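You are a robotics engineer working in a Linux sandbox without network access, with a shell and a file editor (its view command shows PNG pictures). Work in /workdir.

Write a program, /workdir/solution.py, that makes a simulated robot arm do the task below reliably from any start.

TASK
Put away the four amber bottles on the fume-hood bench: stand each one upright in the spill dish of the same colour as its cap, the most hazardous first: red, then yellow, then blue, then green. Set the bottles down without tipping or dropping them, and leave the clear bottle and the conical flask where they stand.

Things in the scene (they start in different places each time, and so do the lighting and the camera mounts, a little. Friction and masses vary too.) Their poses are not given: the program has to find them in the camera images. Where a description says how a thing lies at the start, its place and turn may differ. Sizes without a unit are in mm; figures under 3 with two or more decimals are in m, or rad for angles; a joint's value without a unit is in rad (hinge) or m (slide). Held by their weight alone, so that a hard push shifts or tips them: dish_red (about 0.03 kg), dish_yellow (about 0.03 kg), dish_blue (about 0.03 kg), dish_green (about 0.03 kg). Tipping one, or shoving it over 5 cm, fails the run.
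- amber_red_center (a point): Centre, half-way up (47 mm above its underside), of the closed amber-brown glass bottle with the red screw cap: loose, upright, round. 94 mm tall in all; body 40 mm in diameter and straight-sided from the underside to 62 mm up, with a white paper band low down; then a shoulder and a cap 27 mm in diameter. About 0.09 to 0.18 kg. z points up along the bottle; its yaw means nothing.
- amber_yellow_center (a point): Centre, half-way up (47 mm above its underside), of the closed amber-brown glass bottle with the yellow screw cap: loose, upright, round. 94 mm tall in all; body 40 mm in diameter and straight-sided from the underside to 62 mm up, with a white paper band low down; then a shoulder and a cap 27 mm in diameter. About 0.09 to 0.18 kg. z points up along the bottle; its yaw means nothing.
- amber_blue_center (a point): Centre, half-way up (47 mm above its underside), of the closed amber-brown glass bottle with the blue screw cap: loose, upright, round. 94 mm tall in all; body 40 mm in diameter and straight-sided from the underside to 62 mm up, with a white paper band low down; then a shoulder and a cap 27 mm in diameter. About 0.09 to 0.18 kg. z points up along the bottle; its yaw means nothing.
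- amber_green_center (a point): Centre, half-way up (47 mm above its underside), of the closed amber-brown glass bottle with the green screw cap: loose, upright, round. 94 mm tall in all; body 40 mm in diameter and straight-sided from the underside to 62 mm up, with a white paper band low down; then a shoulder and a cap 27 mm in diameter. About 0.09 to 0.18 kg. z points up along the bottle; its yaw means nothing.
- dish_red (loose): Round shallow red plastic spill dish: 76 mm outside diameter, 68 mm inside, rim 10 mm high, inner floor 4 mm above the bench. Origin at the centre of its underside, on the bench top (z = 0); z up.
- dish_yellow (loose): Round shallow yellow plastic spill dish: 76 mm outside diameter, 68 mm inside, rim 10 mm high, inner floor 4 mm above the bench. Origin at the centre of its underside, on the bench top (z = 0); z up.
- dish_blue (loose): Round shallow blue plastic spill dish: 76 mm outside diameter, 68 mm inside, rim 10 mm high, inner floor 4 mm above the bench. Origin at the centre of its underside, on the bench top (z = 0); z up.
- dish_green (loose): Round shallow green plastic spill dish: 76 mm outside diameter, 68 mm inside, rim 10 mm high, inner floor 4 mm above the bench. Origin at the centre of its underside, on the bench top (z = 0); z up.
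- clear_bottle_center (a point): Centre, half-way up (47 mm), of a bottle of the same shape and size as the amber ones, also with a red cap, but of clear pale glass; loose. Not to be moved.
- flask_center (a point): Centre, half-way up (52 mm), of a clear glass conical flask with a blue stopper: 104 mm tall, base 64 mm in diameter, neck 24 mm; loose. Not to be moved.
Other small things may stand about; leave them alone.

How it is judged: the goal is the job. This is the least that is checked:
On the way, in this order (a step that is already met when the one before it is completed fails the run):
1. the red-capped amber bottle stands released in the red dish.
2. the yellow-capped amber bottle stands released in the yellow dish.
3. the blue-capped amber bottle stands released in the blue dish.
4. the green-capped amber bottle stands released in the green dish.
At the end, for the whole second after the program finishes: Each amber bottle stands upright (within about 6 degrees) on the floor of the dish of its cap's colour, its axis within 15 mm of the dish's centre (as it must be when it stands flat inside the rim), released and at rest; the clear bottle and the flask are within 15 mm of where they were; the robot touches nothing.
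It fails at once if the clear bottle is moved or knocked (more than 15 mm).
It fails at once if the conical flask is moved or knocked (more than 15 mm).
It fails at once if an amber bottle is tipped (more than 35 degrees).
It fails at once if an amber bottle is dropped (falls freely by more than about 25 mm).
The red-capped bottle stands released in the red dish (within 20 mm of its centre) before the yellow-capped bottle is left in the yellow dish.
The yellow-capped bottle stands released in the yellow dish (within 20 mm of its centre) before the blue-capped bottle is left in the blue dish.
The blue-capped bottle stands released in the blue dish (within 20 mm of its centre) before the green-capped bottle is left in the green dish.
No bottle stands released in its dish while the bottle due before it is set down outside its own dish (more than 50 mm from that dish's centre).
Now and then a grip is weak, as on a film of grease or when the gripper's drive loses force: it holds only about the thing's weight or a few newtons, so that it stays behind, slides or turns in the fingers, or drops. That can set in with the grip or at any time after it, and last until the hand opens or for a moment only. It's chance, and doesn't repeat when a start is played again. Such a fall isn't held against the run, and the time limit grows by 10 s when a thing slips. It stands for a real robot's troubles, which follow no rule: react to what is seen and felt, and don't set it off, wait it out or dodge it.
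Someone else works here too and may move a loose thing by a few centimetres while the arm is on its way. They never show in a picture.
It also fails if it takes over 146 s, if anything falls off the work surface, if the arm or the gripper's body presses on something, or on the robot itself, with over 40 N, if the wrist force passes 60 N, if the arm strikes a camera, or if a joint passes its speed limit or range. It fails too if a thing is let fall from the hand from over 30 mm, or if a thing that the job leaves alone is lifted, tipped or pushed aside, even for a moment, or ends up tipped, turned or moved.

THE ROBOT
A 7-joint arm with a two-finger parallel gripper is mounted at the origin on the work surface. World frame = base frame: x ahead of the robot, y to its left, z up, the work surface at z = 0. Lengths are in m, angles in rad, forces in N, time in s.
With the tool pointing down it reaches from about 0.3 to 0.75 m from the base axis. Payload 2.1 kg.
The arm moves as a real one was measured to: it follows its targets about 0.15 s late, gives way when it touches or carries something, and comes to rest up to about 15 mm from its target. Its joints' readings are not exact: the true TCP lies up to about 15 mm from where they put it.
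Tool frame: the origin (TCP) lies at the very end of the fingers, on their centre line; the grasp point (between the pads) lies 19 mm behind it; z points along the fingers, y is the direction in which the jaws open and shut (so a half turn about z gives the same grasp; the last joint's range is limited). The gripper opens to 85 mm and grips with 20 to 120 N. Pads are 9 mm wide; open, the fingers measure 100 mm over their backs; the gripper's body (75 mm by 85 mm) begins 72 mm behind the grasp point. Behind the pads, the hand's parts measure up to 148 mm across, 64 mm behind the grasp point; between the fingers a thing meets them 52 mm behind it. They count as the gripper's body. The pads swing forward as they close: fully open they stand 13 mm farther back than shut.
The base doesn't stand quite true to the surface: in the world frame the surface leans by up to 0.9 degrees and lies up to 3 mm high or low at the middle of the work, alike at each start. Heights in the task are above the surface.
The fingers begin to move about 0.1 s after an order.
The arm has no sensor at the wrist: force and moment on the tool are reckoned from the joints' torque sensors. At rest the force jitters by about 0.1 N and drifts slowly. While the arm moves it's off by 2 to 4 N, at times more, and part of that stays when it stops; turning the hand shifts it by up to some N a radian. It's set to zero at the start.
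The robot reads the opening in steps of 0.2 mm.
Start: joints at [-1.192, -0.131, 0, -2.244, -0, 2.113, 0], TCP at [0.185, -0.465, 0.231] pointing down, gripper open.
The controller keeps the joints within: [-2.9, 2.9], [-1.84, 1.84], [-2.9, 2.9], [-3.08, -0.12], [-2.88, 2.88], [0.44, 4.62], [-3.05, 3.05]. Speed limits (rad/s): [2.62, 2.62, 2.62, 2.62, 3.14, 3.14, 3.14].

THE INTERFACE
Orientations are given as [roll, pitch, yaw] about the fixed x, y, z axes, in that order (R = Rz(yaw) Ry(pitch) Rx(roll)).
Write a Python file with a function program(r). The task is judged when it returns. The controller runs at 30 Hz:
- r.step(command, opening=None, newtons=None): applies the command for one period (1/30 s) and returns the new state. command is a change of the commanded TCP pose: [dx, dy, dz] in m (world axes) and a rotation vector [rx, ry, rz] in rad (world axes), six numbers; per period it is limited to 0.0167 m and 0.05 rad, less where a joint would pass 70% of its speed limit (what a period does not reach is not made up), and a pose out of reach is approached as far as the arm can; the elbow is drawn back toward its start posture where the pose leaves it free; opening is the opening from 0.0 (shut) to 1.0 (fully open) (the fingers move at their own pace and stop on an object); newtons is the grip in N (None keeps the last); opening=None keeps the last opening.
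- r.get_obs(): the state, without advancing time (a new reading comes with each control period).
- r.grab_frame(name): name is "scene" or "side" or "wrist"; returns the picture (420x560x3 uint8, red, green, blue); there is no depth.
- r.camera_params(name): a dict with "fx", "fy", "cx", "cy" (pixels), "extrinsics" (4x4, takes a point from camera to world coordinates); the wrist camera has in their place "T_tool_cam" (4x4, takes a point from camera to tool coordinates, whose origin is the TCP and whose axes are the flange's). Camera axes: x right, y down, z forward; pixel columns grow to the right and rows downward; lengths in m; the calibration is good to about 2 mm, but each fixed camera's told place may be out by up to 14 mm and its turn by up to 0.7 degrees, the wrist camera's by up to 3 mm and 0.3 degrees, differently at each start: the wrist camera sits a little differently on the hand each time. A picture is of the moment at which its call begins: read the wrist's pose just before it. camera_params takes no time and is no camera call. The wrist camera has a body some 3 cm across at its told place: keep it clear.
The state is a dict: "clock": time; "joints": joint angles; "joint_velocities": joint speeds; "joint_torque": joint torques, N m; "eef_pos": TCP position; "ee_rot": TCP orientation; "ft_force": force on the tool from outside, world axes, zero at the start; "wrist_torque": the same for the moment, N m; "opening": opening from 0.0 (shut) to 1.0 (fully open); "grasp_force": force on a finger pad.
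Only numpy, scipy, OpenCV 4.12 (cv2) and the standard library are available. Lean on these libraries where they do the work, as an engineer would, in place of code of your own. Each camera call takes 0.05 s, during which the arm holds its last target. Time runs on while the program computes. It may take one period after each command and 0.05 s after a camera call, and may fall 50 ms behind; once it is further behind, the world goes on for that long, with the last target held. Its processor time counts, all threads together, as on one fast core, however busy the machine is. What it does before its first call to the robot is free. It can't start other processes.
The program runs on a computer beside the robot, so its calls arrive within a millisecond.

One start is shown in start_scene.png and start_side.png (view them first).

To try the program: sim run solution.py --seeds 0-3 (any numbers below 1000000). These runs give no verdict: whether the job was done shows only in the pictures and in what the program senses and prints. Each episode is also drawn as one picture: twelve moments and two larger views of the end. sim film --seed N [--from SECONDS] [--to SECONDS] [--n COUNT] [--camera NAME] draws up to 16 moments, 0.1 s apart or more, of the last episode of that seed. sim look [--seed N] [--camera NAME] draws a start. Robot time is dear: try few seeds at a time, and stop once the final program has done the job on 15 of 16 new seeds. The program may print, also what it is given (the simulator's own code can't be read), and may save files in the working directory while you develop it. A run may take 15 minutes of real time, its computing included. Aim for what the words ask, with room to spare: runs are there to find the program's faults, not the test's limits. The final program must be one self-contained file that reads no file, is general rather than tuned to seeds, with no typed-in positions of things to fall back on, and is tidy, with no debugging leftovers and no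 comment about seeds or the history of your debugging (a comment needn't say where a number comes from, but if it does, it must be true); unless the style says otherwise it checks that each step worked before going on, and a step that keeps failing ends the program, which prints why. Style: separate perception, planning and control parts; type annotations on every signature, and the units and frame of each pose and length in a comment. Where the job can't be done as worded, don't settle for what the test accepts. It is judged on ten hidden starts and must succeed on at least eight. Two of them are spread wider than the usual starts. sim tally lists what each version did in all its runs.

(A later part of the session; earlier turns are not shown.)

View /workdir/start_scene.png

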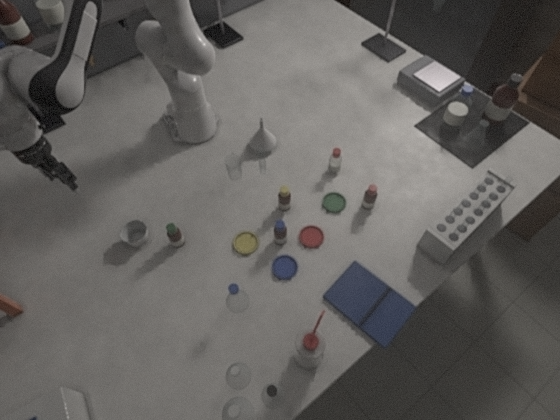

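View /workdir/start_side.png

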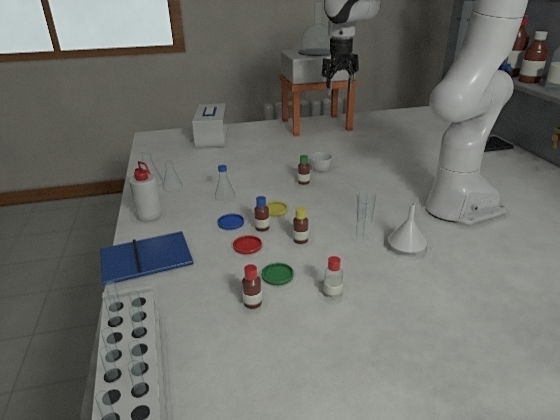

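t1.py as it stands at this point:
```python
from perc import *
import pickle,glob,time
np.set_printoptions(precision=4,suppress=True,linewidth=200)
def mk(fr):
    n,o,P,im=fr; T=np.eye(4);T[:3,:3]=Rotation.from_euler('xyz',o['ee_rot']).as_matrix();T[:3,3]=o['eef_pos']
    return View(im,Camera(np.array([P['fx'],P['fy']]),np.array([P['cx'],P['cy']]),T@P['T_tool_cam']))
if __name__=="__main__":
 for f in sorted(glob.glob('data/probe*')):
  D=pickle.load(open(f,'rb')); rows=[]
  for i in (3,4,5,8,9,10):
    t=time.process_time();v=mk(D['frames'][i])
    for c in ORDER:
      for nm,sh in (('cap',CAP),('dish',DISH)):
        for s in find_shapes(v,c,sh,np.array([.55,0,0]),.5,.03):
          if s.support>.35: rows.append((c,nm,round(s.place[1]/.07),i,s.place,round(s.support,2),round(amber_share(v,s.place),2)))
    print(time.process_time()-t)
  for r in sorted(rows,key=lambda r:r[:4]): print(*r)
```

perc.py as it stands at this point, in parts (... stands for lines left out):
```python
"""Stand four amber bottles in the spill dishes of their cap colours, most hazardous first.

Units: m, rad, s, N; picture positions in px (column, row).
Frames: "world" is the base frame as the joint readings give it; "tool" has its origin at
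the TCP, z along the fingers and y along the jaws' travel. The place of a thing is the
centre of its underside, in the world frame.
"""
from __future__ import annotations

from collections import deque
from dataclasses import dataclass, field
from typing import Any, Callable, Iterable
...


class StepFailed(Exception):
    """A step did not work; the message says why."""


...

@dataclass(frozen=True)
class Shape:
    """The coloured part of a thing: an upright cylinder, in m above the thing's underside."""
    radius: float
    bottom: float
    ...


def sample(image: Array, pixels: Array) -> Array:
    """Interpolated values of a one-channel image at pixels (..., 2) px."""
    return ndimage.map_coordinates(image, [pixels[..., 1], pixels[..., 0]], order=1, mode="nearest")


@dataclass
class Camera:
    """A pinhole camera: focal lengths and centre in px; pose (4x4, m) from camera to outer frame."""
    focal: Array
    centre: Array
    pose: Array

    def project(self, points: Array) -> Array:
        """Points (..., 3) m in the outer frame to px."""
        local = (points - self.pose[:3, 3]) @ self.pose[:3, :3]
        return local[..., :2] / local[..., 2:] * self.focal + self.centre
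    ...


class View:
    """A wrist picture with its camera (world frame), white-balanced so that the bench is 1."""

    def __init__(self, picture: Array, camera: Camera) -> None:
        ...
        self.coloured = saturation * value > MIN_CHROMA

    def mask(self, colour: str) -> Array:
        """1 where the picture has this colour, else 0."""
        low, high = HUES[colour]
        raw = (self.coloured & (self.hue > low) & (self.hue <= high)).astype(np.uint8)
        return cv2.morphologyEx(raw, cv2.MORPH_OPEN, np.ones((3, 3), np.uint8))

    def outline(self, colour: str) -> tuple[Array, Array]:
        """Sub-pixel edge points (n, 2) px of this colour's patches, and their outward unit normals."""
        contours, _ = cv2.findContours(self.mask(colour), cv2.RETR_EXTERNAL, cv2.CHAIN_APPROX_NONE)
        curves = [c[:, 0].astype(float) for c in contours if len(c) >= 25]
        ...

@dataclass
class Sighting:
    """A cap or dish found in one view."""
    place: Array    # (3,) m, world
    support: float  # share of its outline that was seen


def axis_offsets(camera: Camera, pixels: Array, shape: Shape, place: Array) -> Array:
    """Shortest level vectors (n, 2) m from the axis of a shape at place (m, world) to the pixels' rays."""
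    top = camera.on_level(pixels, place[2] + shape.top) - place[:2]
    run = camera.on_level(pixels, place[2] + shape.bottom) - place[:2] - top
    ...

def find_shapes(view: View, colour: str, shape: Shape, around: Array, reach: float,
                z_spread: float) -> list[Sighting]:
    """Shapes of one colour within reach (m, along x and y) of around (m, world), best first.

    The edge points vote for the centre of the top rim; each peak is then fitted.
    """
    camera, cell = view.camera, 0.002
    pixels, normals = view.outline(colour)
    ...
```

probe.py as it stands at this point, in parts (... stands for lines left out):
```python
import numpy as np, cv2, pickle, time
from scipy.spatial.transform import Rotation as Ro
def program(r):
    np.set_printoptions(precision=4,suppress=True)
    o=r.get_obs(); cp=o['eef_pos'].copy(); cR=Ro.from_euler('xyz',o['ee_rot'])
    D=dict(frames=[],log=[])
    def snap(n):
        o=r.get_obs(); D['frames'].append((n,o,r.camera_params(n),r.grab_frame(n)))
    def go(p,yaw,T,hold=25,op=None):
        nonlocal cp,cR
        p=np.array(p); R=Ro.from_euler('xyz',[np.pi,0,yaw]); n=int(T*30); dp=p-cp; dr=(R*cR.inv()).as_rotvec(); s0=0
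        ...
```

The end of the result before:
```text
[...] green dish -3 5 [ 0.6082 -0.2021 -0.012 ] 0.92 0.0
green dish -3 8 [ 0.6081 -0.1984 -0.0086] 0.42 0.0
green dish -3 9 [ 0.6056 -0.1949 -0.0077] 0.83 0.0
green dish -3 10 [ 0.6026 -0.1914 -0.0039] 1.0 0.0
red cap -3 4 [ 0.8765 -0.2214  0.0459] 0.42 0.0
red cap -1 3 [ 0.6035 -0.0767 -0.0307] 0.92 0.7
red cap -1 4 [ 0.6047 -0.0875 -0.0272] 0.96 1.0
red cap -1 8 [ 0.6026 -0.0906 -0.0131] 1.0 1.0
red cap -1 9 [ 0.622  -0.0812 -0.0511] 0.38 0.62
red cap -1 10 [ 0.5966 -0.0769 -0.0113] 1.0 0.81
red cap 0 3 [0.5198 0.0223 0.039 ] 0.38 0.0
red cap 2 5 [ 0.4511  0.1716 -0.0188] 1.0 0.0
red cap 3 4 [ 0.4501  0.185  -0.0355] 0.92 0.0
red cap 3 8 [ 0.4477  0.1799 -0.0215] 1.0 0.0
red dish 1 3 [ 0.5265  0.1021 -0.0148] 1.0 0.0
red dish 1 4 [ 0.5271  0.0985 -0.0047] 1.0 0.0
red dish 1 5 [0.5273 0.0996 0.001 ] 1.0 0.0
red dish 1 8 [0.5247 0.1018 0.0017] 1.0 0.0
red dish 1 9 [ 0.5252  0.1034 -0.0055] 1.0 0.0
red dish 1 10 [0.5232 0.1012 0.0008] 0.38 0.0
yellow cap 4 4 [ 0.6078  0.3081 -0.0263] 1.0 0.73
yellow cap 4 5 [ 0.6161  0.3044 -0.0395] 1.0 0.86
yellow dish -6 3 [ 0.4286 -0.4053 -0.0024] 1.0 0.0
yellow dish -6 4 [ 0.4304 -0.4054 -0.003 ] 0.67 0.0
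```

```bash
cd /workdir; cat > t2.py <<'E'
from t1 import *
out=[]
for f in sorted(glob.glob('data/probe*'))[1:]:
  D=pickle.load(open(f,'rb'))
  for i in (0,1):
    n,o,P,im=D['frames'][i]; c=Camera(np.array([P['fx'],P['fy']]),np.array([P['cx'],P['cy']]),P['extrinsics'])
    im=cv2.resize(im[:,:,::-1],None,fx=1.6,fy=1.6,interpolation=cv2.INTER_CUBIC)
    for x in np.arange(.2,.85,.1):
      for y in np.arange(-.5,.55,.1):
        p=(c.project(np.array([x,y,0]))*1.6).astype(int); cv2.circle(im,tuple(p),2,(0,0,255) if abs(y)>.01 else (255,0,0),-1)
    for z in (.05,.1,.15,.2): cv2.circle(im,tuple((c.project(np.array([.27,-.13,z]))*1.6).astype(int)),2,(0,255,0),-1)
    out.append(im)
cv2.imwrite('m.png',np.vstack([np.hstack(out[:2]),np.hstack(out[2:])]))
E
python3 t2.py
```

View /workdir/m.png

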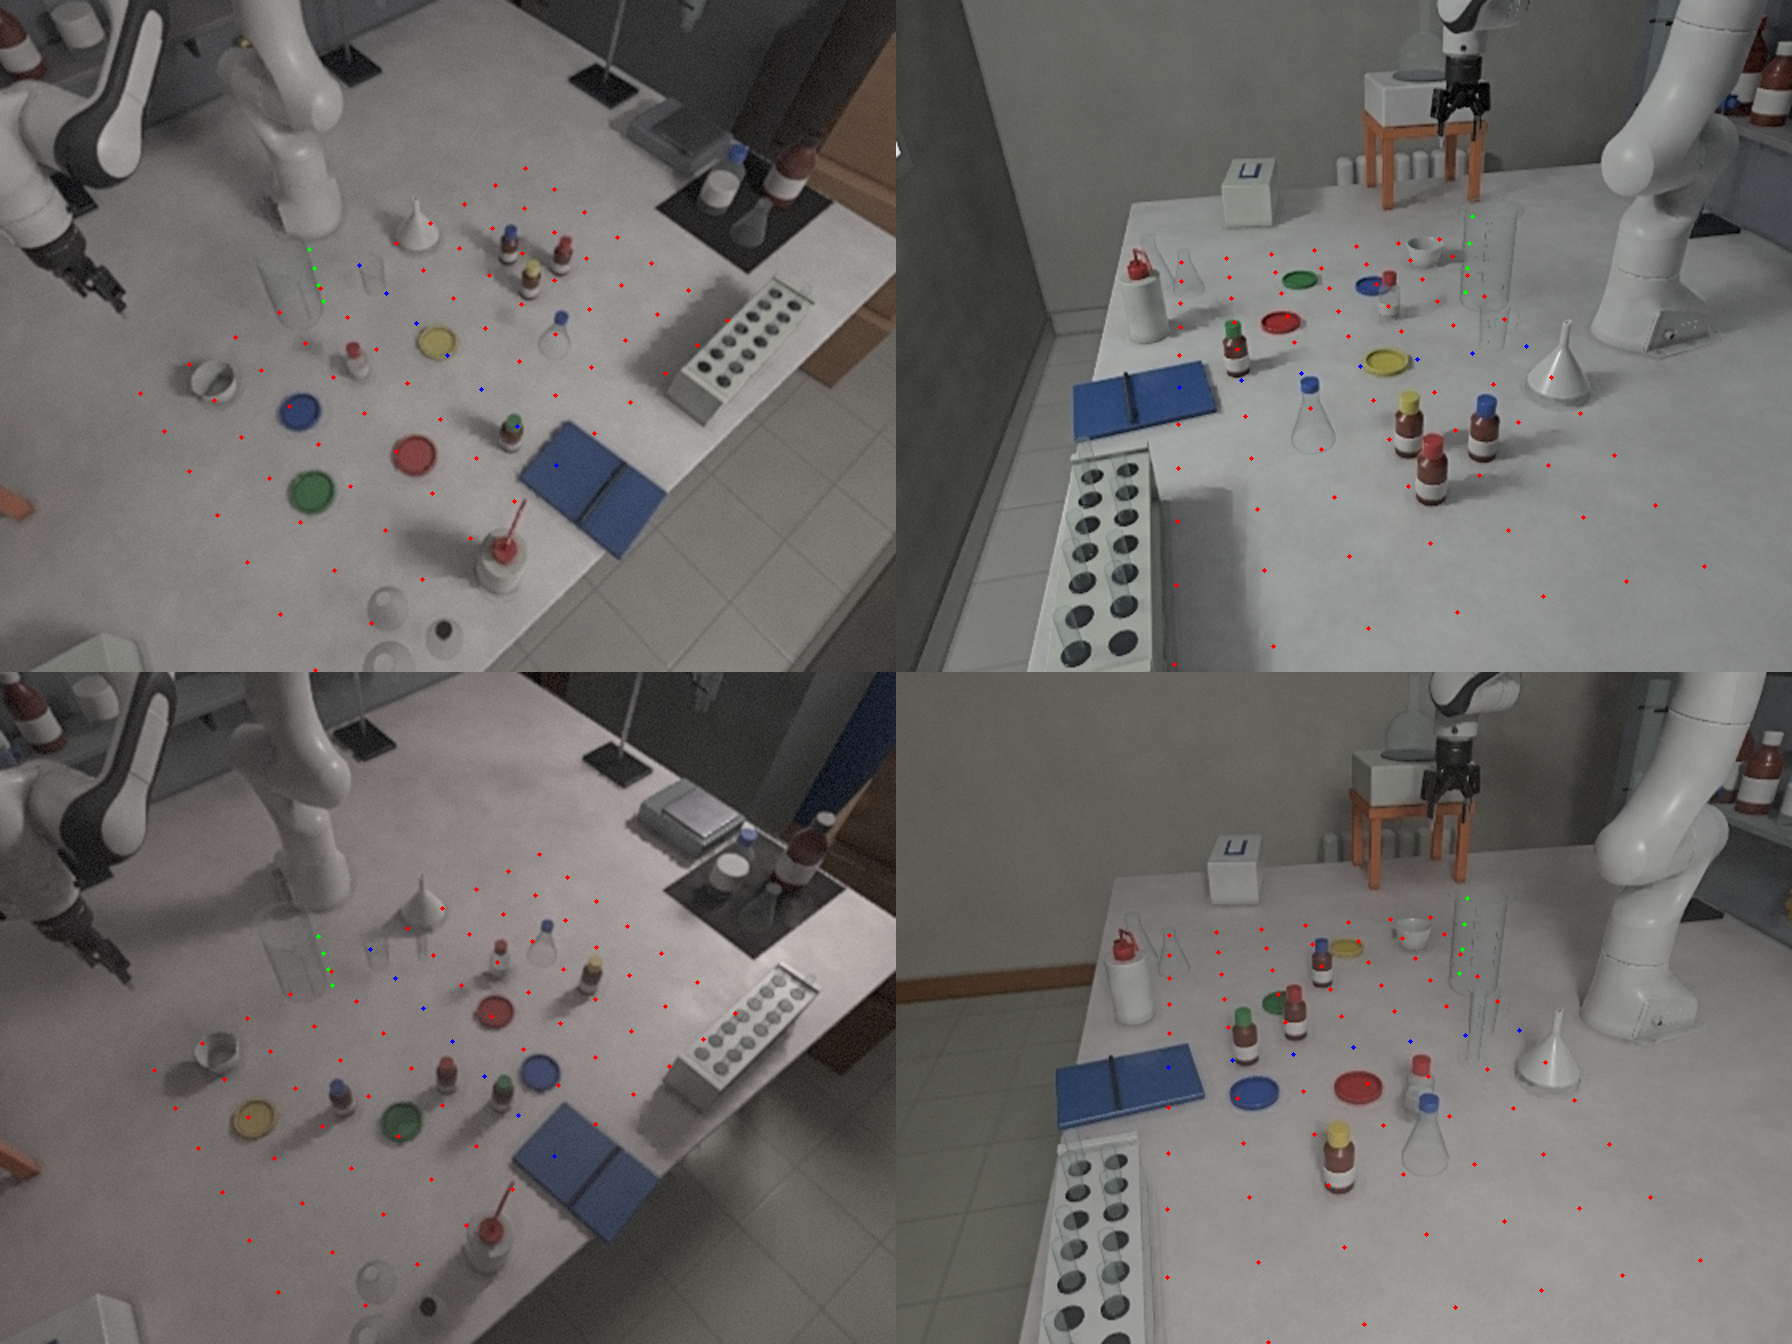

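```bash
cd /workdir; cat > solution.py <<'E'
"""Stand four amber bottles in the spill dishes of their cap colours, most hazardous first.

The wrist camera finds caps and dishes by colour and outline. Each bottle is gripped by
its body, carried just above the bench around the other things, and set down by touch.

Units: m, rad, s, N; picture positions in px (column, row).
Frames: "world" is the base frame as the joint readings give it; "tool" has its origin at
the TCP, z along the fingers and y along the jaws' travel. The place of a thing is the
centre of its underside, in the world frame. Yaw is the heading of tool x in the world frame.
"""
from __future__ import annotations

from collections import deque
from dataclasses import dataclass
from typing import Any, Callable

import cv2
import numpy as np
from scipy import ndimage, optimize
from scipy.sparse import coo_matrix, csgraph
from scipy.spatial import ConvexHull
from scipy.spatial.distance import cdist
from scipy.spatial.transform import Rotation

Array = np.ndarray
cv2.setNumThreads(1)

ORDER = ("red", "yellow", "blue", "green")
UP = np.array([0.0, 0.0, 1.0])


class StepFailed(Exception):
    """A step did not work; the message says why."""


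class Slipped(StepFailed):
    """The bottle has moved in the fingers, or left them."""


# ======================================================================================
# Perception
# ======================================================================================

@dataclass(frozen=True)
class Shape:
    """The coloured part of a thing: an upright cylinder, in m above the thing's underside."""
    radius: float
    bottom: float
    top: float


CAP = Shape(0.0132, 0.073, 0.094)
DISH = Shape(0.038, 0.0, 0.010)

# Hue range (degrees) of each colour, and the RGB weights that measure its strength.
HUES = {"red": (-25.0, 5.0), "yellow": (35.0, 75.0), "blue": (200.0, 250.0),
        "green": (100.0, 165.0), "amber": (-10.0, 28.0)}
WEIGHTS = {"red": (1.0, -3.0, 2.0), "yellow": (0.0, 1.0, -1.0), "blue": (-1.0, 0.0, 1.0),
           "green": (-1.0, 1.0, 0.0)}
MIN_CHROMA = 0.07  # share of the bench's brightness
EDGE_BIAS = 0.3    # px by which blur pulls an outline inward


def sample(image: Array, pixels: Array) -> Array:
    """Interpolated values of a one-channel image at pixels (..., 2) px."""
    return ndimage.map_coordinates(image, [pixels[..., 1], pixels[..., 0]], order=1, mode="nearest")


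@dataclass
class Camera:
    """A pinhole camera: focal lengths and centre in px; pose (4x4, m) from camera to outer frame."""
    focal: Array
    centre: Array
    pose: Array

    def project(self, points: Array) -> Array:
        """Points (..., 3) m in the outer frame to px."""
        local = (points - self.pose[:3, 3]) @ self.pose[:3, :3]
        return local[..., :2] / local[..., 2:] * self.focal + self.centre

    def on_level(self, pixels: Array, z: float) -> Array:
        """Outer-frame xy (m) at which the rays through pixels (..., 2) px reach height z (m)."""
        rays = (pixels - self.centre) / self.focal @ self.pose[:3, :2].T + self.pose[:3, 2]
        return self.pose[:2, 3] + rays[..., :2] / rays[..., 2:] * (z - self.pose[2, 3])

    def carried_by(self, tool: Array) -> Camera:
        """This tool-frame camera in the world frame, given the tool's pose (4x4, m, world)."""
        return Camera(self.focal, self.centre, tool @ self.pose)


def calibrate_on_fingers(told: Camera, pictures: list[Array]) -> Camera:
    """Shift the told wrist camera (tool frame) until the open fingertips lie where they are seen."""
    grey = np.median([cv2.cvtColor(p, cv2.COLOR_RGB2GRAY) for p in pictures], axis=0)
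    # Silhouette of one fully open fingertip (m, tool frame): its end, then the pad's two free edges.
    corners = np.array([[-0.004, 0.048, -0.013], [-0.004, 0.0425, -0.013],
                        [0.004, 0.0425, -0.013], [0.0045, 0.0425, -0.028]])
    points, normals = [], []
    for side in (1.0, -1.0):
        finger = corners * [1.0, side, 1.0]
        for a, b in zip(finger, finger[1:]):
            du, dv = told.project(b) - told.project(a)
            points.append(np.linspace(a, b, 10)[1:-1])
            normals.append(np.tile(side * np.array([dv, -du]) / np.hypot(du, dv), (8, 1)))
    points, normals = np.vstack(points), np.vstack(normals)

    def contrast(shifts: Array) -> Array:
        pixels = told.project(points - shifts[:, None])
        step = sample(grey, pixels + normals) - sample(grey, pixels - normals)
        return np.sqrt(np.maximum(step, 0.0)).mean(axis=1)

    best = np.zeros(3)
    for span, count in ((0.0042, 15), (0.0006, 7)):
        axis = np.linspace(-span, span, count)
        shifts = best + np.stack(np.meshgrid(axis, axis, axis), axis=-1).reshape(-1, 3)
        best = shifts[np.argmax(contrast(shifts))]
    pose = told.pose.copy()
    pose[:3, 3] += best
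    return Camera(told.focal, told.centre, pose)


class View:
    """A wrist picture with its camera (world frame), white-balanced so that the bench is 1."""

    def __init__(self, picture: Array, camera: Camera) -> None:
        self.camera = camera
        white = np.median(picture[:240:6, ::6].reshape(-1, 3), axis=0) + 1.0
        balanced = cv2.transform(picture.astype(np.float32), np.diag(1.0 / white))
        self.rgb = cv2.GaussianBlur(balanced, (3, 3), 0.7)
        hue, saturation, value = cv2.split(cv2.cvtColor(self.rgb, cv2.COLOR_RGB2HSV))
        self.hue = np.where(hue > 300.0, hue - 360.0, hue)
        self.coloured = saturation * value > MIN_CHROMA
        self._outlines: dict[str, tuple[Array, Array]] = {}

    def mask(self, colour: str) -> Array:
        """1 where the picture has this colour, else 0."""
        low, high = HUES[colour]
        raw = (self.coloured & (self.hue > low) & (self.hue <= high)).astype(np.uint8)
        return cv2.morphologyEx(raw, cv2.MORPH_OPEN, np.ones((3, 3), np.uint8))

    def outline(self, colour: str) -> tuple[Array, Array]:
        """Sub-pixel edge points (n, 2) px of this colour's patches, and their outward unit normals."""
        if colour not in self._outlines:
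            self._outlines[colour] = self._trace(colour)
        return self._outlines[colour]

    def _trace(self, colour: str) -> tuple[Array, Array]:
        contours, _ = cv2.findContours(self.mask(colour), cv2.RETR_LIST, cv2.CHAIN_APPROX_NONE)
        curves = [c[:, 0].astype(float) for c in contours if len(c) >= 25]
        if not curves:
            return np.empty((0, 2)), np.empty((0, 2))
        points = np.vstack(curves)
        along = np.vstack([ndimage.gaussian_filter1d(c, 3.0, 0, order=1, mode="wrap") for c in curves])
        normals = np.c_[-along[:, 1], along[:, 0]]
        normals /= np.linalg.norm(normals, axis=1, keepdims=True) + 1e-9
        strength = cv2.transform(self.rgb, np.array([WEIGHTS[colour]]))
        offsets = np.arange(-4.0, 3.1, 0.5)
        profile = sample(strength, points[:, None] + offsets[:, None] * normals[:, None])
        fall = np.maximum(-np.diff(profile, axis=1), 0.0) ** 2 + 1e-12
        shift = fall @ (offsets[1:] - 0.25) / fall.sum(axis=1) + EDGE_BIAS
        inside = ((points > 2) & (points < np.array(self.hue.shape[::-1]) - 3)).all(axis=1)
        return (points + shift[:, None] * normals)[inside], normals[inside]


@dataclass
class Sighting:
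    """A cap or dish found in one view."""
    place: Array    # (3,) m, world
    support: float  # share of its outline that was seen


def axis_offsets(camera: Camera, pixels: Array, shape: Shape, place: Array) -> Array:
    """Shortest level vectors (n, 2) m from the axis of a shape at place (m, world) to the pixels' rays."""
    top = camera.on_level(pixels, place[2] + shape.top) - place[:2]
    run = camera.on_level(pixels, place[2] + shape.bottom) - place[:2] - top
    share = np.clip(-(top * run).sum(axis=1) / ((run * run).sum(axis=1) + 1e-12), 0.0, 1.0)
    return top + share[:, None] * run


def fit_outline(camera: Camera, pixels: Array, shape: Shape, start: Array, z_spread: float) -> Sighting:
    """Fit a shape's silhouette to edge pixels (px), from start (m, world) whose z is good to z_spread (m)."""
    pixel_size = (camera.pose[2, 3] - start[2] - shape.top) / camera.focal[0]

    def misfit(place: Array) -> Array:
        gaps = np.linalg.norm(axis_offsets(camera, pixels, shape, place), axis=1) - shape.radius
        return np.r_[gaps / pixel_size, np.full(16, 0.5 * (place[2] - start[2]) / z_spread)]

    place = optimize.least_squares(misfit, start, loss="cauchy", f_scale=0.7, x_scale=1e-3,
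                                   ftol=1e-3, max_nfev=12).x
    offsets = axis_offsets(camera, pixels, shape, place)
    good = offsets[np.abs(np.linalg.norm(offsets, axis=1) - shape.radius) < 1.2 * pixel_size + 0.0003]
    sectors = np.floor(np.arctan2(good[:, 1], good[:, 0]) / (2 * np.pi) * 24) % 24
    return Sighting(place, len(np.unique(sectors)) / 24)


def find_shapes(view: View, colour: str, shape: Shape, around: Array, reach: float,
                z_spread: float, min_support: float) -> list[Sighting]:
    """Shapes of one colour within reach (m, along x and y) of around (m, world), best first.

    The edge points vote for the centre of the top rim; each peak is then fitted.
    """
    camera, cell, level = view.camera, 0.002, around[2] + shape.top
    pixels, normals = view.outline(colour)
    rim = camera.on_level(pixels, level)
    along = camera.on_level(pixels + np.c_[normals[:, 1], -normals[:, 0]], level) - rim
    lengths = np.linalg.norm(along, axis=1)
    outward = np.c_[along[:, 1], -along[:, 0]] / (lengths[:, None] + 1e-12)
    edges = np.arange(-reach, reach + cell, cell)
    votes = np.histogram2d(*(rim - shape.radius * outward - around[:2]).T, bins=[edges, edges],
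                           weights=lengths)[0].astype(np.float32)
    blur = 1.0 + shape.radius / 0.04
    votes = cv2.GaussianBlur(votes, (0, 0), blur) * blur ** 2 / shape.radius
    peaks = np.argwhere((votes > 0.3 * min_support) & (votes == cv2.dilate(votes, np.ones((15, 15)))))
    found = []
    for peak in peaks:
        start = np.r_[around[:2] + edges[peak] + cell / 2, around[2]]
        offsets = axis_offsets(camera, pixels, shape, start)
        distance = np.linalg.norm(offsets, axis=1)
        near = ((np.abs(distance - shape.radius) < 0.006)
                & ((offsets * outward).sum(axis=1) > 0.75 * distance))
        if lengths[near].sum() > 5.0 * shape.radius * min_support and near.sum() >= 20:
            found.append(fit_outline(camera, pixels[near], shape, start, z_spread))
    return sorted((s for s in found if s.support >= min_support), key=lambda s: -s.support)


def is_amber(view: View, place: Array) -> bool:
    """Whether the glass under the cap of a bottle at place (m, world) is amber."""
    towards = view.camera.pose[:2, 3] - place[:2]
    angles = np.arctan2(towards[1], towards[0]) + np.linspace(-1.2, 1.2, 13)
    ring = np.c_[np.cos(angles), np.sin(angles), np.zeros_like(angles)]
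    pixels = view.camera.project(np.vstack([place + 0.0185 * ring + z * UP for z in (0.050, 0.056, 0.062)]))
    bare = np.linalg.norm(axis_offsets(view.camera, pixels, CAP, place), axis=1) > CAP.radius + 0.002
    return bool(bare.sum() >= 8 and sample(view.mask("amber").astype(float), pixels[bare]).mean() > 0.55)


def find_bottle(view: View, colour: str, around: Array, z_spread: float) -> Array | None:
    """Place (m, world) of the amber bottle with this cap near around (m, world), if it is in view."""
    for sighting in find_shapes(view, colour, CAP, around, 0.08, z_spread, 0.5):
        if is_amber(view, sighting.place):
            return sighting.place
    return None


def find_dish(view: View, colour: str, around: Array, z_spread: float) -> Array | None:
    """Place (m, world) of the dish of this colour near around (m, world), if enough of it is in view."""
    found = find_shapes(view, colour, DISH, around, 0.08, z_spread, 0.33)
    return found[0].place if found else None


@dataclass
class Bench:
    """Places (m, world) of the things on the bench."""
    bottles: dict[str, Array]  # by cap colour
    dishes: dict[str, Array]   # by colour
    others: dict[str, Array]   # the clear bottle ("red") and the flask ("blue")

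    def missing(self) -> list[str]:
        """Names of the things that have not been found."""
        return ([f"{c} bottle" for c in ORDER if c not in self.bottles]
                + [f"{c} dish" for c in ORDER if c not in self.dishes]
                + [n for c, n in (("red", "clear bottle"), ("blue", "flask")) if c not in self.others])


def consensus(sightings: list[Sighting]) -> Array:
    """Place (m, world) on which most sightings agree; later ones count a little more."""
    places = np.array([s.place for s in sightings])
    weights = np.array([s.support ** 2 for s in sightings]) * np.linspace(1.0, 1.1, len(sightings))
    agree = cdist(places[:, :2], places[:, :2]) < 0.02
    group = agree[np.argmax(agree @ weights)]
    return np.average(places[group], axis=0, weights=weights[group])


def map_bench(views: list[View], centre: Array, reach: float) -> Bench:
    """Find the things in high views, within reach (m, along x and y) of centre (m, world)."""
    def in_range(sighting: Sighting) -> bool:
        return bool(np.linalg.norm(sighting.place[:2]) < MAX_REACH)

    bench = Bench({}, {}, {})
    for colour in ORDER:
        seen = [s for view in views for s in find_shapes(view, colour, DISH, centre, reach, 0.01, 0.7)
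                if in_range(s)]
        if seen:
            bench.dishes[colour] = consensus(seen)
    level = np.mean([d[2] for d in bench.dishes.values()]) if bench.dishes else centre[2]
    for colour in ORDER:
        seen = [(s, is_amber(view, s.place)) for view in views
                for s in find_shapes(view, colour, CAP, np.r_[centre[:2], level], reach, 0.001, 0.5)
                if in_range(s)]
        amber = [s for s, is_brown in seen if is_brown and s.support >= 0.65]
        if amber:
            bench.bottles[colour] = consensus(amber)
        taken = [(bench.bottles.get(colour), 0.035), (bench.dishes.get(colour), 0.055)]
        clear = [s for s, is_brown in seen if not is_brown and all(
            p is None or np.linalg.norm(s.place[:2] - p[:2]) > radius for p, radius in taken)]
        if clear and colour in ("red", "blue"):
            bench.others[colour] = consensus(clear)
    return bench


class HeldCap:
    """Tracks the cap of the held bottle, which stays still in the wrist picture while the grip holds."""

    SEARCH = 20  # px

    def __init__(self, picture: Array, colour: str, centre: Array, radius: float) -> None:
        """centre and radius (px) enclose the cap in picture."""
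        self.weights = np.array([WEIGHTS[colour]])
        low = np.round(centre - radius).astype(int) - self.SEARCH
        high = np.round(centre + radius).astype(int) + self.SEARCH
        self.window = np.s_[low[1]:high[1], low[0]:high[0]]
        self.white = np.median(picture[:240:6, ::6].reshape(-1, 3), axis=0) + 1.0
        self.template = self._edges(picture)[self.SEARCH:-self.SEARCH, self.SEARCH:-self.SEARCH]

    def _edges(self, picture: Array) -> Array:
        strength = cv2.transform(picture[self.window].astype(np.float32), self.weights / self.white)
        strength = cv2.GaussianBlur(np.maximum(strength, 0.0), (0, 0), 1.0)
        return cv2.merge([cv2.Sobel(strength, -1, 1, 0), cv2.Sobel(strength, -1, 0, 1)])

    def shift(self, picture: Array) -> float:
        """How far (px) the cap has moved in the picture; infinite if it is gone."""
        match = cv2.matchTemplate(self._edges(picture), self.template, cv2.TM_CCORR_NORMED)
        _, score, _, peak = cv2.minMaxLoc(match)
        return float(np.linalg.norm(np.subtract(peak, self.SEARCH))) if score > 0.3 else np.inf


# ======================================================================================
# Planning
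# ======================================================================================

MAX_REACH = 0.80       # m from the base axis
GRIP_HEIGHT = 0.036    # m, TCP above the underside of a gripped bottle
HOVER_HEIGHT = 0.130   # m, TCP above the bench: the fingertips clear bottles and flask
LOW_CARRY = 0.021      # m, underside of a carried bottle above the bench: clears the dish rims
HIGH_CARRY = 0.125     # m, the same where there is no way around the bottles and flask
LANE_CLEARANCE = 0.068  # m, least distance of a low carry from the axis of a bottle or the flask

# TCP positions (m, world) from which the bench is searched, until everything is found.
SURVEY = np.array([[0.52, -0.26, 0.36], [0.55, 0.0, 0.36], [0.52, 0.26, 0.36], [0.66, 0.10, 0.32],
                   [0.66, -0.12, 0.32], [0.45, -0.38, 0.38], [0.44, 0.0, 0.38], [0.45, 0.38, 0.38]])
SEARCH_CENTRE = np.array([0.5, 0.0, 0.0])  # m, world
SEARCH_REACH = 0.6                         # m

# Level cuts through the hand as discs (x, y, radius; m, tool frame).
HAND_AT_CAP_LEVEL = np.array([[0.0, y, 0.020] for y in (-0.040, -0.020, 0.020, 0.040)])
HAND_ABOVE_CAPS = np.array([[0.0, -0.054, 0.020], [0.0, 0.054, 0.020], [-0.071, 0.008, 0.018]])


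def tall_things(bench: Bench, but: str) -> Array:
    """World xy (n, 2) m of the bottles and the flask, without the amber bottle of colour but."""
    places = [p for c, p in bench.bottles.items() if c != but] + list(bench.others.values())
    return np.array(places)[:, :2]


def outside_patch(bench: Bench, points: Array) -> Array:
    """How far (m) points (n, 2; m, world) lie outside the patch that the known things span.

    Clear glassware can hardly be seen, so the bench beyond the patch is not trusted to be empty.
    """
    places = np.array([*bench.bottles.values(), *bench.dishes.values(), *bench.others.values()])
    sides = ConvexHull(places[:, :2], qhull_options="QJ").equations
    return np.maximum((points @ sides[:, :2].T + sides[:, 2]).max(axis=1), 0.0)


def choose_yaw(bench: Bench, colour: str, place: Array, current: float) -> float:
    """Yaw (rad) that leaves the hand most room at place (m, world), turning little from current."""
    bearing = np.arctan2(place[1], place[0])
    yaws = bearing + np.linspace(-2.4, 2.4, 49)
    turns = np.exp(1j * yaws)[:, None]

    def centres(discs: Array) -> Array:
        offsets = (turns * (discs[:, 0] - 1j * discs[:, 1])).ravel()
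        return place[:2] + np.c_[offsets.real, offsets.imag]

    distance = cdist(centres(HAND_AT_CAP_LEVEL), tall_things(bench, colour)).min(axis=1)
    room = (distance.reshape(len(yaws), -1) - HAND_AT_CAP_LEVEL[:, 2] - CAP.radius).min(axis=1)
    overhang = (outside_patch(bench, centres(HAND_ABOVE_CAPS)).reshape(len(yaws), -1)
                + HAND_ABOVE_CAPS[:, 2]).max(axis=1)
    cost = (4.0 * np.maximum(0.035 - room, 0.0) + np.maximum(overhang - 0.055, 0.0)
            + 0.005 * np.abs(yaws - current) + 0.003 * np.abs(yaws - bearing))
    return float(yaws[np.argmin(cost)])


def plan_lane(bench: Bench, colour: str, start: Array, goal: Array) -> Array | None:
    """Path (n, 2) m, world, for a low carry between two places (m, world); None if there is none."""
    cell = 0.008
    low, high = np.minimum(start, goal)[:2] - 0.2, np.maximum(start, goal)[:2] + 0.2
    grid = np.stack(np.meshgrid(*(np.arange(a, b, cell) for a, b in zip(low, high)), indexing="ij"), -1)
    nodes = grid.reshape(-1, 2)
    tall = tall_things(bench, colour)
    ends = np.array([start[:2], goal[:2]])
    needed = np.minimum(LANE_CLEARANCE, cdist(ends, tall).min(axis=0) - cell)
    spare = (cdist(nodes, tall) - needed).min(axis=1)
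    to_dishes = cdist(nodes, [p[:2] for c, p in bench.dishes.items() if c != colour]).min(axis=1)
    outside = outside_patch(bench, nodes)
    free = (spare > 0.0) & (outside < 0.03) & (np.linalg.norm(nodes, axis=1) < MAX_REACH - 0.04)
    toll = (1.0 + 4.0 * np.clip(1.0 - spare / 0.03, 0.0, 1.0) ** 2 + 40.0 * outside
            + 1.5 * np.clip((0.07 - to_dishes) / 0.015, 0.0, 1.0))

    index = np.arange(len(nodes)).reshape(grid.shape[:2])
    hops = [(0, 1), (1, 0), (1, 1), (1, -1), (1, 2), (2, 1), (1, -2), (2, -1)]
    a = np.tile(index[2:-2, 2:-2].ravel(), len(hops))
    b = np.concatenate([np.roll(index, (-i, -j), (0, 1))[2:-2, 2:-2].ravel() for i, j in hops])
    a, b = a[free[a] & free[b]], b[free[a] & free[b]]
    costs = np.linalg.norm(nodes[a] - nodes[b], axis=1) * (toll[a] + toll[b]) / 2
    first, last = cdist(ends, nodes).argmin(axis=1)
    total, previous = csgraph.dijkstra(coo_matrix((costs, (a, b)), shape=(len(nodes),) * 2),
                                       directed=False, indices=last, return_predecessors=True)
    if not np.isfinite(total[first]):
        return None
    route = [first]
    while route[-1] != last:
        route.append(previous[route[-1]])
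    return np.vstack([ends[0], ndimage.gaussian_filter1d(nodes[route], 1.0, 0, mode="nearest")[1:-1], ends[1]])


def parking_spot(bench: Bench, colour: str, here: Array) -> Array:
    """World xy (m) nearest to here (m, world) where a bottle can stand: bare bench or its own dish."""
    steps = np.linspace(-0.15, 0.15, 61)
    spots = here[:2] + np.stack(np.meshgrid(steps, steps), axis=-1).reshape(-1, 2)
    on_bench = cdist(spots, [p[:2] for p in bench.dishes.values()]).min(axis=1) > 0.064
    in_dish = np.linalg.norm(spots - bench.dishes[colour][:2], axis=1) < 0.007
    roomy = (cdist(spots, tall_things(bench, colour)).min(axis=1) > 0.064) & (outside_patch(bench, spots) < 0.04)
    cost = np.linalg.norm(spots - here[:2], axis=1) + ~(in_dish | on_bench & roomy)
    return spots[np.argmin(cost)]


# ======================================================================================
# Control
# ======================================================================================

PERIOD = 1.0 / 30.0   # s
LAG = 0.16            # s by which the arm follows its targets
FULL_OPENING = 0.085  # m
GRIP_FORCE = 45.0     # N

Watch = Callable[[], bool]  # called after each period of a move; True ends the move


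def pointing_down(yaw: float) -> Rotation:
    """Tool orientation (world) with the fingers straight down, at yaw (rad)."""
    return Rotation.from_euler("xyz", [np.pi, 0.0, yaw])


class Arm:
    """Leads the TCP along smooth paths; integral action removes the arm's sag and stiction."""

    def __init__(self, robot: Any) -> None:
        self.robot = robot
        self.state = robot.get_obs()
        self.target = self.position                # m, world: where the TCP should be
        self.yaw = float(self.state["ee_rot"][2])  # rad
        self._sent_position = self.position        # m, world: the controller's commanded pose
        self._sent_rotation = self.rotation
        self._trim = np.zeros(6)                   # m and rad, world: added to the target
        self._past = deque([(self.clock - 1.0, *self.target, self.yaw)], maxlen=12)
        self._opening = 1.0

    @property
    def clock(self) -> float:
        """Time (s) of the last reading."""
        return float(self.state["clock"])

    @property
    def position(self) -> Array:
        """Measured TCP position (m, world)."""
        return np.array(self.state["eef_pos"], dtype=float)

    @property
    def rotation(self) -> Rotation:
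        """Measured tool orientation (world)."""
        return Rotation.from_euler("xyz", self.state["ee_rot"])

    @property
    def gap(self) -> float:
        """Measured distance between the pads (m)."""
        return float(self.state["opening"]) * FULL_OPENING

    @property
    def force(self) -> Array:
        """Force on the tool (N, world)."""
        return np.array(self.state["ft_force"], dtype=float)

    def photograph(self) -> tuple[Array, Array]:
        """A wrist picture, and the tool's pose (4x4, m, world) when it was taken."""
        self.state = self.robot.get_obs()
        picture = self.robot.grab_frame("wrist")
        tool = np.eye(4)
        tool[:3, :3], tool[:3, 3] = self.rotation.as_matrix(), self.position
        return picture, tool

    def tick(self, trim_height: bool = True) -> None:
        """Command the target for one period."""
        past = np.array(self._past)
        due = np.array([np.interp(self.clock - LAG, past[:, 0], column) for column in past.T[1:]])
        error = np.r_[due[:3] - self.position, (pointing_down(due[3]) * self.rotation.inv()).as_rotvec()]
        error[2] *= trim_height
        limits = np.repeat([0.004, 0.02], 3)
        self._trim = np.clip(self._trim + 0.09 * np.clip(error, -limits, limits), -6 * limits, 6 * limits)

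        shift = self.target + self._trim[:3] - self._sent_position
        wanted = Rotation.from_rotvec(self._trim[3:]) * pointing_down(self.yaw)
        turn = (wanted * self._sent_rotation.inv()).as_rotvec()
        shift *= 0.016 / max(np.linalg.norm(shift), 0.016)
        turn *= 0.048 / max(np.linalg.norm(turn), 0.048)
        self._sent_position = self._sent_position + shift
        self._sent_rotation = Rotation.from_rotvec(turn) * self._sent_rotation
        self.state = self.robot.step(np.r_[shift, turn], self._opening, GRIP_FORCE)
        self._past.append((self.clock, *self.target, self.yaw))

    def hold(self, seconds: float, watch: Watch | None = None, trim_height: bool = True) -> None:
        """Keep the target for a while (s)."""
        end = self.clock + seconds
        while self.clock < end:
            self.tick(trim_height)
            if watch and watch():
                return

    def follow(self, points: Array, speed: float, yaw: float | None = None,
               watch: Watch | None = None, trim_height: bool = True) -> bool:
        """Move through points (n, 3; m, world) at up to speed (m/s), turning to yaw (rad) on the way.

        Returns False if watch ended the move.
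        """
        path = np.vstack([self.target, points])
        along = np.r_[0.0, np.cumsum(np.linalg.norm(np.diff(path, axis=0), axis=1) + 1e-9)]
        first_yaw, last_yaw = self.yaw, self.yaw if yaw is None else yaw
        cruise = max(along[-1] / speed, abs(last_yaw - first_yaw) / 1.2, 0.15)
        ramp = min(cruise, 0.2 + speed)

        def ramped(t: float) -> float:
            u = np.clip(t / ramp, 0.0, 1.0)
            return ramp * (u ** 3 - u ** 4 / 2) + max(t - ramp, 0.0)

        elapsed, last = 0.0, self.clock - PERIOD
        while elapsed < cruise + ramp:
            elapsed += np.clip(self.clock - last, PERIOD, 3 * PERIOD)
            last = self.clock
            share = min((ramped(elapsed) - ramped(elapsed - cruise)) / cruise, 1.0)
            self.target = np.array([np.interp(share * along[-1], along, column) for column in path.T])
            self.yaw = first_yaw + share * (last_yaw - first_yaw)
            self.tick(trim_height)
            if watch and watch():
                return False
        return True

    def settle(self, tolerance: float, timeout: float = 1.2, watch: Watch | None = None) -> None:
        """Wait until the TCP rests within tolerance (m) of the target, for at most timeout (s)."""
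        end = self.clock + timeout
        while self.clock < end:
            before = self.position
            self.tick()
            if watch and watch():
                return
            if (np.linalg.norm(self.position - self.target) < tolerance
                    and np.linalg.norm(self.position - before) < 0.3 * tolerance):
                return

    def halt(self) -> None:
        """Give up the rest of a move: aim at where the TCP is now."""
        self.target = self.position

    def set_gap(self, gap: float) -> None:
        """Order the fingers to a gap (m); they move during the following periods."""
        self._opening = gap / FULL_OPENING

    def force_watch(self, limit: float) -> Watch:
        """A watch that ends a move when something pushes the tool up by limit (N) more than now."""
        readings = deque([self.force[2]], maxlen=2)
        baseline = self.force[2]

        def pushed() -> bool:
            readings.append(self.force[2])
            return bool(min(readings) - baseline > limit)
        return pushed


# ======================================================================================
# Task
# ======================================================================================

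APPROACH_GAP = 0.066  # m between the pads around a standing bottle
BODY_DIAMETER = 0.040  # m
FREE_SPEED = 0.40     # m/s with the hand empty
CARRY_SPEED = 0.12    # m/s
IN_DISH = 0.015       # m, greatest distance of a stowed bottle from the centre of its dish
ATTEMPTS = 5          # per bottle


def level_distance(a: Array, b: Array) -> float:
    """Distance (m) in x and y between two points (m, world)."""
    return float(np.linalg.norm(a[:2] - b[:2]))


class Job:
    """The sequence of steps, each checked before the next begins."""

    def __init__(self, robot: Any) -> None:
        self.arm = Arm(robot)
        told = robot.camera_params("wrist")
        self.camera = Camera(np.array([told["fx"], told["fy"]]), np.array([told["cx"], told["cy"]]),
                             np.array(told["T_tool_cam"], dtype=float))  # tool frame
        self.bench = Bench({}, {}, {})

    def report(self, message: str) -> None:
        """Print a line of progress."""
        print(f"{self.arm.clock:6.1f} s  {message}")

    def look(self) -> View:
        """Take a wrist view."""
        picture, tool = self.arm.photograph()
        return View(picture, self.camera.carried_by(tool))

    def rise(self) -> None:
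        """Take the open hand straight up until the fingertips clear everything."""
        arm = self.arm
        if arm.target[2] < HOVER_HEIGHT - 0.02:
            arm.follow(np.r_[arm.target[:2], HOVER_HEIGHT + 0.01], 0.18)
            arm.settle(0.008, 0.5)

    def survey(self, calibrate: bool) -> None:
        """Map the bench from above; with calibrate, also correct the wrist camera's place."""
        arm, shots = self.arm, []
        arm.set_gap(FULL_OPENING)
        arm.follow(np.r_[arm.target[:2], 0.30], FREE_SPEED)
        for count, viewpoint in enumerate(SURVEY, 1):
            arm.follow(viewpoint, FREE_SPEED, yaw=0.0)
            arm.settle(0.012, 0.4)
            shots.append(arm.photograph())
            if count == 3 and calibrate:
                self.camera = calibrate_on_fingers(self.camera, [picture for picture, _ in shots])
            if count in (3, 5, len(SURVEY)):
                views = [View(picture, self.camera.carried_by(tool)) for picture, tool in shots]
                self.bench = map_bench(views, SEARCH_CENTRE, SEARCH_REACH)
                if not self.bench.missing():
                    return
        raise StepFailed("cannot find: " + ", ".join(self.bench.missing()))

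    def locate_bottle(self, colour: str, z_spread: float) -> float:
        """Measure a bottle's place anew; returns how far (m) it lies from where it was expected."""
        expected = self.bench.bottles[colour]
        for _ in range(2):
            place = find_bottle(self.look(), colour, expected, z_spread)
            if place is not None:
                self.bench.bottles[colour] = place
                return level_distance(place, expected)
        raise StepFailed(f"the {colour} bottle is not where it was")

    def pick(self, colour: str) -> None:
        """Come down around a bottle, correcting the aim by sight, and grip its body."""
        arm, bottles = self.arm, self.bench.bottles
        arm.set_gap(APPROACH_GAP)
        for _ in range(4):
            hover = bottles[colour] + HOVER_HEIGHT * UP
            arm.follow(hover, FREE_SPEED, choose_yaw(self.bench, colour, hover, arm.yaw))
            arm.settle(0.004, 0.8)
            if self.locate_bottle(colour, 0.003) < 0.012:
                break
        else:
            raise StepFailed(f"the {colour} bottle does not stay put")

        for height in (0.085, GRIP_HEIGHT):
            pushed = arm.force_watch(10.0)
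            if not arm.follow(bottles[colour] + height * UP, 0.12, watch=pushed):
                arm.halt()
                raise StepFailed("the hand met something on its way down")
            arm.settle(0.003, 0.6)
            if self.locate_bottle(colour, 0.01) > 0.010:
                raise StepFailed(f"the {colour} bottle moved as the hand came down")
        for _ in range(3):
            grip = bottles[colour] + GRIP_HEIGHT * UP
            if level_distance(grip, arm.position) < 0.0015 and abs(grip[2] - arm.position[2]) < 0.004:
                break
            arm.follow(grip, 0.05)
            arm.settle(0.0012, 0.8)
            self.locate_bottle(colour, 0.01)

        arm.target = arm.position
        arm.set_gap(0.0)
        arm.hold(0.55, trim_height=False)
        if abs(arm.gap - BODY_DIAMETER) > 0.004:
            raise StepFailed(f"the fingers closed to {arm.gap * 1000:.0f} mm, not on the bottle's body")

    def grip_watch(self, colour: str) -> Watch:
        """A watch that raises Slipped when the bottle now held moves in the fingers."""
        arm = self.arm
        middle = np.array([0.0, 0.0, GRIP_HEIGHT - (CAP.top + CAP.bottom) / 2])  # m, tool frame
        cap = HeldCap(arm.photograph()[0], colour, self.camera.project(middle), 52.0)
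        gap, next_look = arm.gap, arm.clock

        def watch() -> bool:
            nonlocal next_look
            if abs(arm.gap - gap) > 0.002:
                raise Slipped(f"the fingers' gap went to {arm.gap * 1000:.0f} mm")
            if arm.clock >= next_look:
                shift = cap.shift(arm.photograph()[0])
                next_look = arm.clock + 0.14
                if shift > 4.5:
                    raise Slipped(f"the cap moved {shift:.0f} px in the hand")
            return False
        return watch

    def carry(self, colour: str, hang: float, watch: Watch) -> None:
        """Bring the held bottle, whose underside is hang (m) below the TCP, over the centre of its dish."""
        arm, bench = self.arm, self.bench
        here = arm.target - hang * UP
        arm.follow(arm.target + LOW_CARRY * UP, 0.06, watch=watch)
        arm.hold(0.25, watch)
        for _ in range(4):
            self.travel(colour, here, bench.dishes[colour], hang, watch)
            here = bench.dishes[colour]
            dish = find_dish(self.look(), colour, here, 0.002)
            if dish is None:
                raise StepFailed(f"the {colour} dish is not where it was")
            bench.dishes[colour] = dish
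            if level_distance(dish, arm.position) < 0.008:
                return
        raise StepFailed(f"the {colour} dish does not stay put")

    def travel(self, colour: str, start: Array, goal: Array, hang: float, watch: Watch) -> None:
        """Carry the bottle, hang (m) below the TCP, from above start to just above goal (m, world)."""
        arm = self.arm
        yaw = choose_yaw(self.bench, colour, goal, arm.yaw)
        lane = plan_lane(self.bench, colour, start, goal)
        if lane is not None:
            heights = np.linspace(start[2], goal[2], len(lane)) + LOW_CARRY + hang
            arm.follow(np.c_[lane, heights], CARRY_SPEED, yaw, watch)
        else:
            self.report("no free lane: carrying over the top")
            arm.follow(start + (HIGH_CARRY + hang) * UP, CARRY_SPEED, watch=watch)
            arm.hold(LAG, watch)
            arm.follow(goal + (HIGH_CARRY + hang) * UP, 2 * CARRY_SPEED, yaw, watch)
            arm.settle(0.005, 0.6, watch)
            arm.follow(goal + (LOW_CARRY + hang) * UP, CARRY_SPEED, watch=watch)
        arm.settle(0.004, 0.6, watch)

    def set_down(self, spot: Array, hang: float) -> None:
        """Lower the bottle, hang (m) below the TCP, until it stands on spot (m, world)."""
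        arm = self.arm
        touched = arm.force_watch(4.0)
        arm.follow(np.r_[spot[:2], min(arm.target[2], spot[2] + hang + 0.012)], 0.08, watch=touched)
        if arm.follow(spot + (hang - 0.008) * UP, 0.025, watch=touched, trim_height=False):
            arm.hold(0.3, touched, trim_height=False)
        arm.halt()

    def release(self) -> None:
        """Open the fingers and withdraw upward."""
        self.arm.set_gap(APPROACH_GAP)
        self.arm.hold(0.45, trim_height=False)
        self.rise()

    def rescue(self, colour: str, hang: float) -> None:
        """Stop, and stand a bottle that may still be in the fingers on the nearest free spot."""
        arm = self.arm
        arm.halt()
        arm.hold(0.2)
        floor = self.bench.bottles[colour][2]
        if arm.gap > 0.02:
            spot = parking_spot(self.bench, colour, arm.target)
            arm.follow(np.r_[spot, arm.target[2]], CARRY_SPEED)
            self.set_down(np.r_[spot, floor], hang)
        self.bench.bottles[colour] = np.r_[arm.position[:2], floor]

    def stowed(self, colour: str) -> bool:
        """From above the bottle: whether it stands in its dish."""
        self.locate_bottle(colour, 0.003)
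        bottle = self.bench.bottles[colour]
        dish = find_dish(self.look(), colour, self.bench.dishes[colour], 0.003)
        if dish is not None:
            self.bench.dishes[colour] = dish
        offset = level_distance(bottle, self.bench.dishes[colour])
        self.report(f"{colour} bottle is {offset * 1000:.0f} mm from the centre of its dish")
        return dish is not None and offset < IN_DISH

    def transfer(self, colour: str) -> None:
        """Move a bottle to its dish; if that goes wrong on the way, put it down safely."""
        self.pick(colour)
        hang = self.arm.position[2] - self.bench.bottles[colour][2]
        try:
            self.carry(colour, hang, self.grip_watch(colour))
            floor = self.bench.dishes[colour] + 0.004 * UP
            self.set_down(floor, hang)
            self.bench.bottles[colour] = floor
        except StepFailed as trouble:
            self.report(f"{colour}: {trouble}; putting it down")
            self.rescue(colour, hang)
        self.release()

    def put_away(self, colour: str) -> None:
        """Get one bottle into its dish, trying again after each mishap."""
        reason = ""
        for _ in range(ATTEMPTS):
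            try:
                self.transfer(colour)
                if self.stowed(colour):
                    return
                reason = "it was not left in its dish"
            except StepFailed as trouble:
                reason = str(trouble)
                self.report(f"{colour}: {reason}")
                self.release()
                self.survey(calibrate=False)
        raise StepFailed(f"{ATTEMPTS} tries at the {colour} bottle failed; in the last, {reason}")


def program(r: Any) -> None:
    """Put the four bottles away, or stop and say why not."""
    job = Job(r)
    try:
        job.survey(calibrate=True)
        for colour in ORDER:
            job.put_away(colour)
        job.report("all four bottles are in their dishes")
    except StepFailed as trouble:
        job.report(f"stopped: {trouble}")
E
cat > mkdev.py <<'E'
import sys
src=open('solution.py').read()
extra=open(sys.argv[1]).read() if len(sys.argv)>1 else ''
open('dev.py','w').write(src+'''

import pickle, time
np.set_printoptions(precision=4,suppress=True,linewidth=200)
_prog=program
REC=dict(frames=[],log=[],ev=[])
class Proxy:
    def __init__(s,r): s.r=r; s.o=None
    def step(s,c,o=None,n=None):
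        s.o=s.r.step(c,o,n); REC['log'].append((JOB[0].arm.target.copy(),s.o)); return s.o
    def get_obs(s): s.o=s.r.get_obs(); return s.o
    def camera_params(s,n): REC['cam']=s.r.camera_params(n); return REC['cam']
    def grab_frame(s,n):
        im=s.r.grab_frame(n); REC['frames'].append((s.o,im)); return im
JOB=[]
_init=Job.__init__
def _i(s,r): _init(s,r); JOB.append(s)
Job.__init__=_i
def wrap(name,show):
    f=getattr(Job,name)
    def g(s,*a,**k):
        t0=s.arm.clock
        try: return f(s,*a,**k)
        finally:
            REC['ev'].append((name,t0,s.arm.clock,[x for x in a if not callable(x)],len(REC['frames']),pickle.loads(pickle.dumps((s.bench.bottles,s.bench.dishes,s.bench.others))),s.arm.position,s.arm.yaw))
            REC['pose']=s.camera.pose
            if show: print('   ',name,round(t0,1),round(s.arm.clock,1),show(s,*a,**k))
    setattr(Job,name,g)
wrap('survey',lambda s,calibrate:(s.camera.pose[:3,3]-REC['cam']['T_tool_cam'][:3,3]))
wrap('locate_bottle',None); wrap('pick',None); wrap('travel',None); wrap('carry',None); wrap('set_down',None); wrap('rescue',None); wrap('stowed',None)
_sh=HeldCap.shift
def sh(s,p):
    v=_sh(s,p); REC.setdefault('shift',[]).append((JOB[0].arm.clock,v)); return v
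HeldCap.shift=sh
'''+extra+'''
def program(r):
    try: _prog(Proxy(r))
    finally:
        tag=int(time.time()*1000)%10**9; print('rec',tag)
        pickle.dump(REC,open(f'data/run_{tag}.pkl','wb'))
''')
E
cat > t3.py <<'E'
from solution import *
import pickle,glob,time
np.set_printoptions(precision=4,suppress=True,linewidth=200)
def T(o):
    M=np.eye(4);M[:3,:3]=Rotation.from_euler('xyz',o['ee_rot']).as_matrix();M[:3,3]=o['eef_pos'];return M
if __name__=="__main__":
 for f in sorted(glob.glob('data/probe*')):
  F=pickle.load(open(f,'rb'))['frames'];P=F[3][2]
  told=Camera(np.array([P['fx'],P['fy']]),np.array([P['cx'],P['cy']]),P['T_tool_cam'])
  t=time.process_time();cam=calibrate_on_fingers(told,[F[i][3] for i in (3,4,5)]);print(cam.pose[:3,3]-told.pose[:3,3],time.process_time()-t)
  t=time.process_time();b=map_bench([View(F[i][3],cam.carried_by(T(F[i][1]))) for i in (3,4,5)],SEARCH_CENTRE,SEARCH_REACH);print(time.process_time()-t,b,b.missing())
  for c in ORDER:
    if c in b.bottles:
      t=time.process_time();l=plan_lane(b,c,b.bottles[c],b.dishes[c]);print(c,None if l is None else np.linalg.norm(np.diff(l,axis=0),axis=1).sum(),level_distance(b.bottles[c],b.dishes[c]),time.process_time()-t,choose_yaw(b,c,b.bottles[c],0),choose_yaw(b,c,b.dishes[c],0)); b.bottles[c]=b.dishes[c]
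E
python3 t3.py
```

```text
[0.0002 0.001  0.0036] 0.12147349699999999
0.733185204 Bench(bottles={'red': array([0.5368, 0.0962, 0.0011]), 'yellow': array([ 0.5997, -0.0711,  0.0011]), 'blue': array([0.4278, 0.3426, 0.001 ]), 'green': array([0.5489, 0.2207, 0.001 ])}, dishes={'red': array([ 0.4094, -0.32  ,  0.0022]), 'yellow': array([ 0.6029, -0.3073,  0.0068]), 'blue': array([ 0.7083, -0.0824,  0.0008]), 'green': array([ 0.6591,  0.2034, -0.0054])}, others={'red': array([0.4749, 0.0122, 0.001 ]), 'blue': array([0.6156, 0.0227, 0.001 ])}) []
red 0.5480419053809134 0.4351945103550816 0.012133979999999767 0.07727009790062803 -0.9634174643134432
yellow 0.23684243942695485 0.23629142909300305 0.008166345000000241 0.5820368943684666 -0.8714288708305766
blue 0.6002041702098213 0.5092003661221761 0.01247533100000009 0.7752264882053936 -0.015854134540877154
green 0.11388337699530762 0.1115179896970635 0.005663696000000051 0.4822231110949304 0.699298546711202
[-0.0008 -0.0018  0.0024] 0.13810580999999988
0.670185059 Bench(bottles={'red': array([0.4942, 0.317 , 0.001 ]), 'blue': array([0.3979, 0.2551, 0.001 ]), 'green': array([ 0.7211, -0.0468,  0.0009])}, dishes={'red': array([ 0.6306, -0.194 ,  0.0009]), 'yellow': array([ 0.4709, -0.0065,  0.0054]), 'blue': array([ 0.4217, -0.3034,  0.0008]), 'green': array([ 0.5683, -0.3751, -0.0032])}, others={'red': array([ 0.4216, -0.1685,  0.0009]), 'blue': array([0.6317, 0.1704, 0.0009])}) ['yellow bottle']
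red 0.5381583615109021 0.5289261950880726 0.01330449999999983 -0.12958189553027322 0.0015725284774472104
blue 0.6385058475891732 0.5589556508257127 0.010691055000000116 0.8701058277779855 -2.423614337099611
green 0.43914420701457335 0.36215141445290683 0.009914041999999679 -0.06479233487615019 -1.1834422140763412
[ 0.001   0.     -0.0002] 0.1333212269999997
0.683517895 Bench(bottles={'red': array([ 0.5951, -0.0835, -0.0005]), 'yellow': array([ 0.601 ,  0.2908, -0.0005]), 'blue': array([ 0.5121, -0.2615, -0.0005]), 'green': array([ 0.6897, -0.0258, -0.0006])}, dishes={'red': array([0.527 , 0.0985, 0.001 ]), 'yellow': array([ 0.4299, -0.4028,  0.0035]), 'blue': array([ 0.6884,  0.0764, -0.0035]), 'green': array([ 0.6049, -0.1963, -0.0029])}, others={'red': array([ 0.4517,  0.1707, -0.0005]), 'blue': array([ 0.477 ,  0.2782, -0.0005])}) []
red 0.19512138700077933 0.1943172772342025 0.0087165210000002 -0.0393781296818653 -0.015265342214056149
yellow 0.7609311085670304 0.714421559347719 0.012840738999999601 0.9507285203317225 -1.0528907014664766
blue 0.40309362893817524 0.38113897547177306 0.010357402999999543 -0.07211709430327978 0.5105721383925973
green 0.1904989434749501 0.1903955642367662 0.007992393999999514 -0.4373679144503665 -0.013753740487814747
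```

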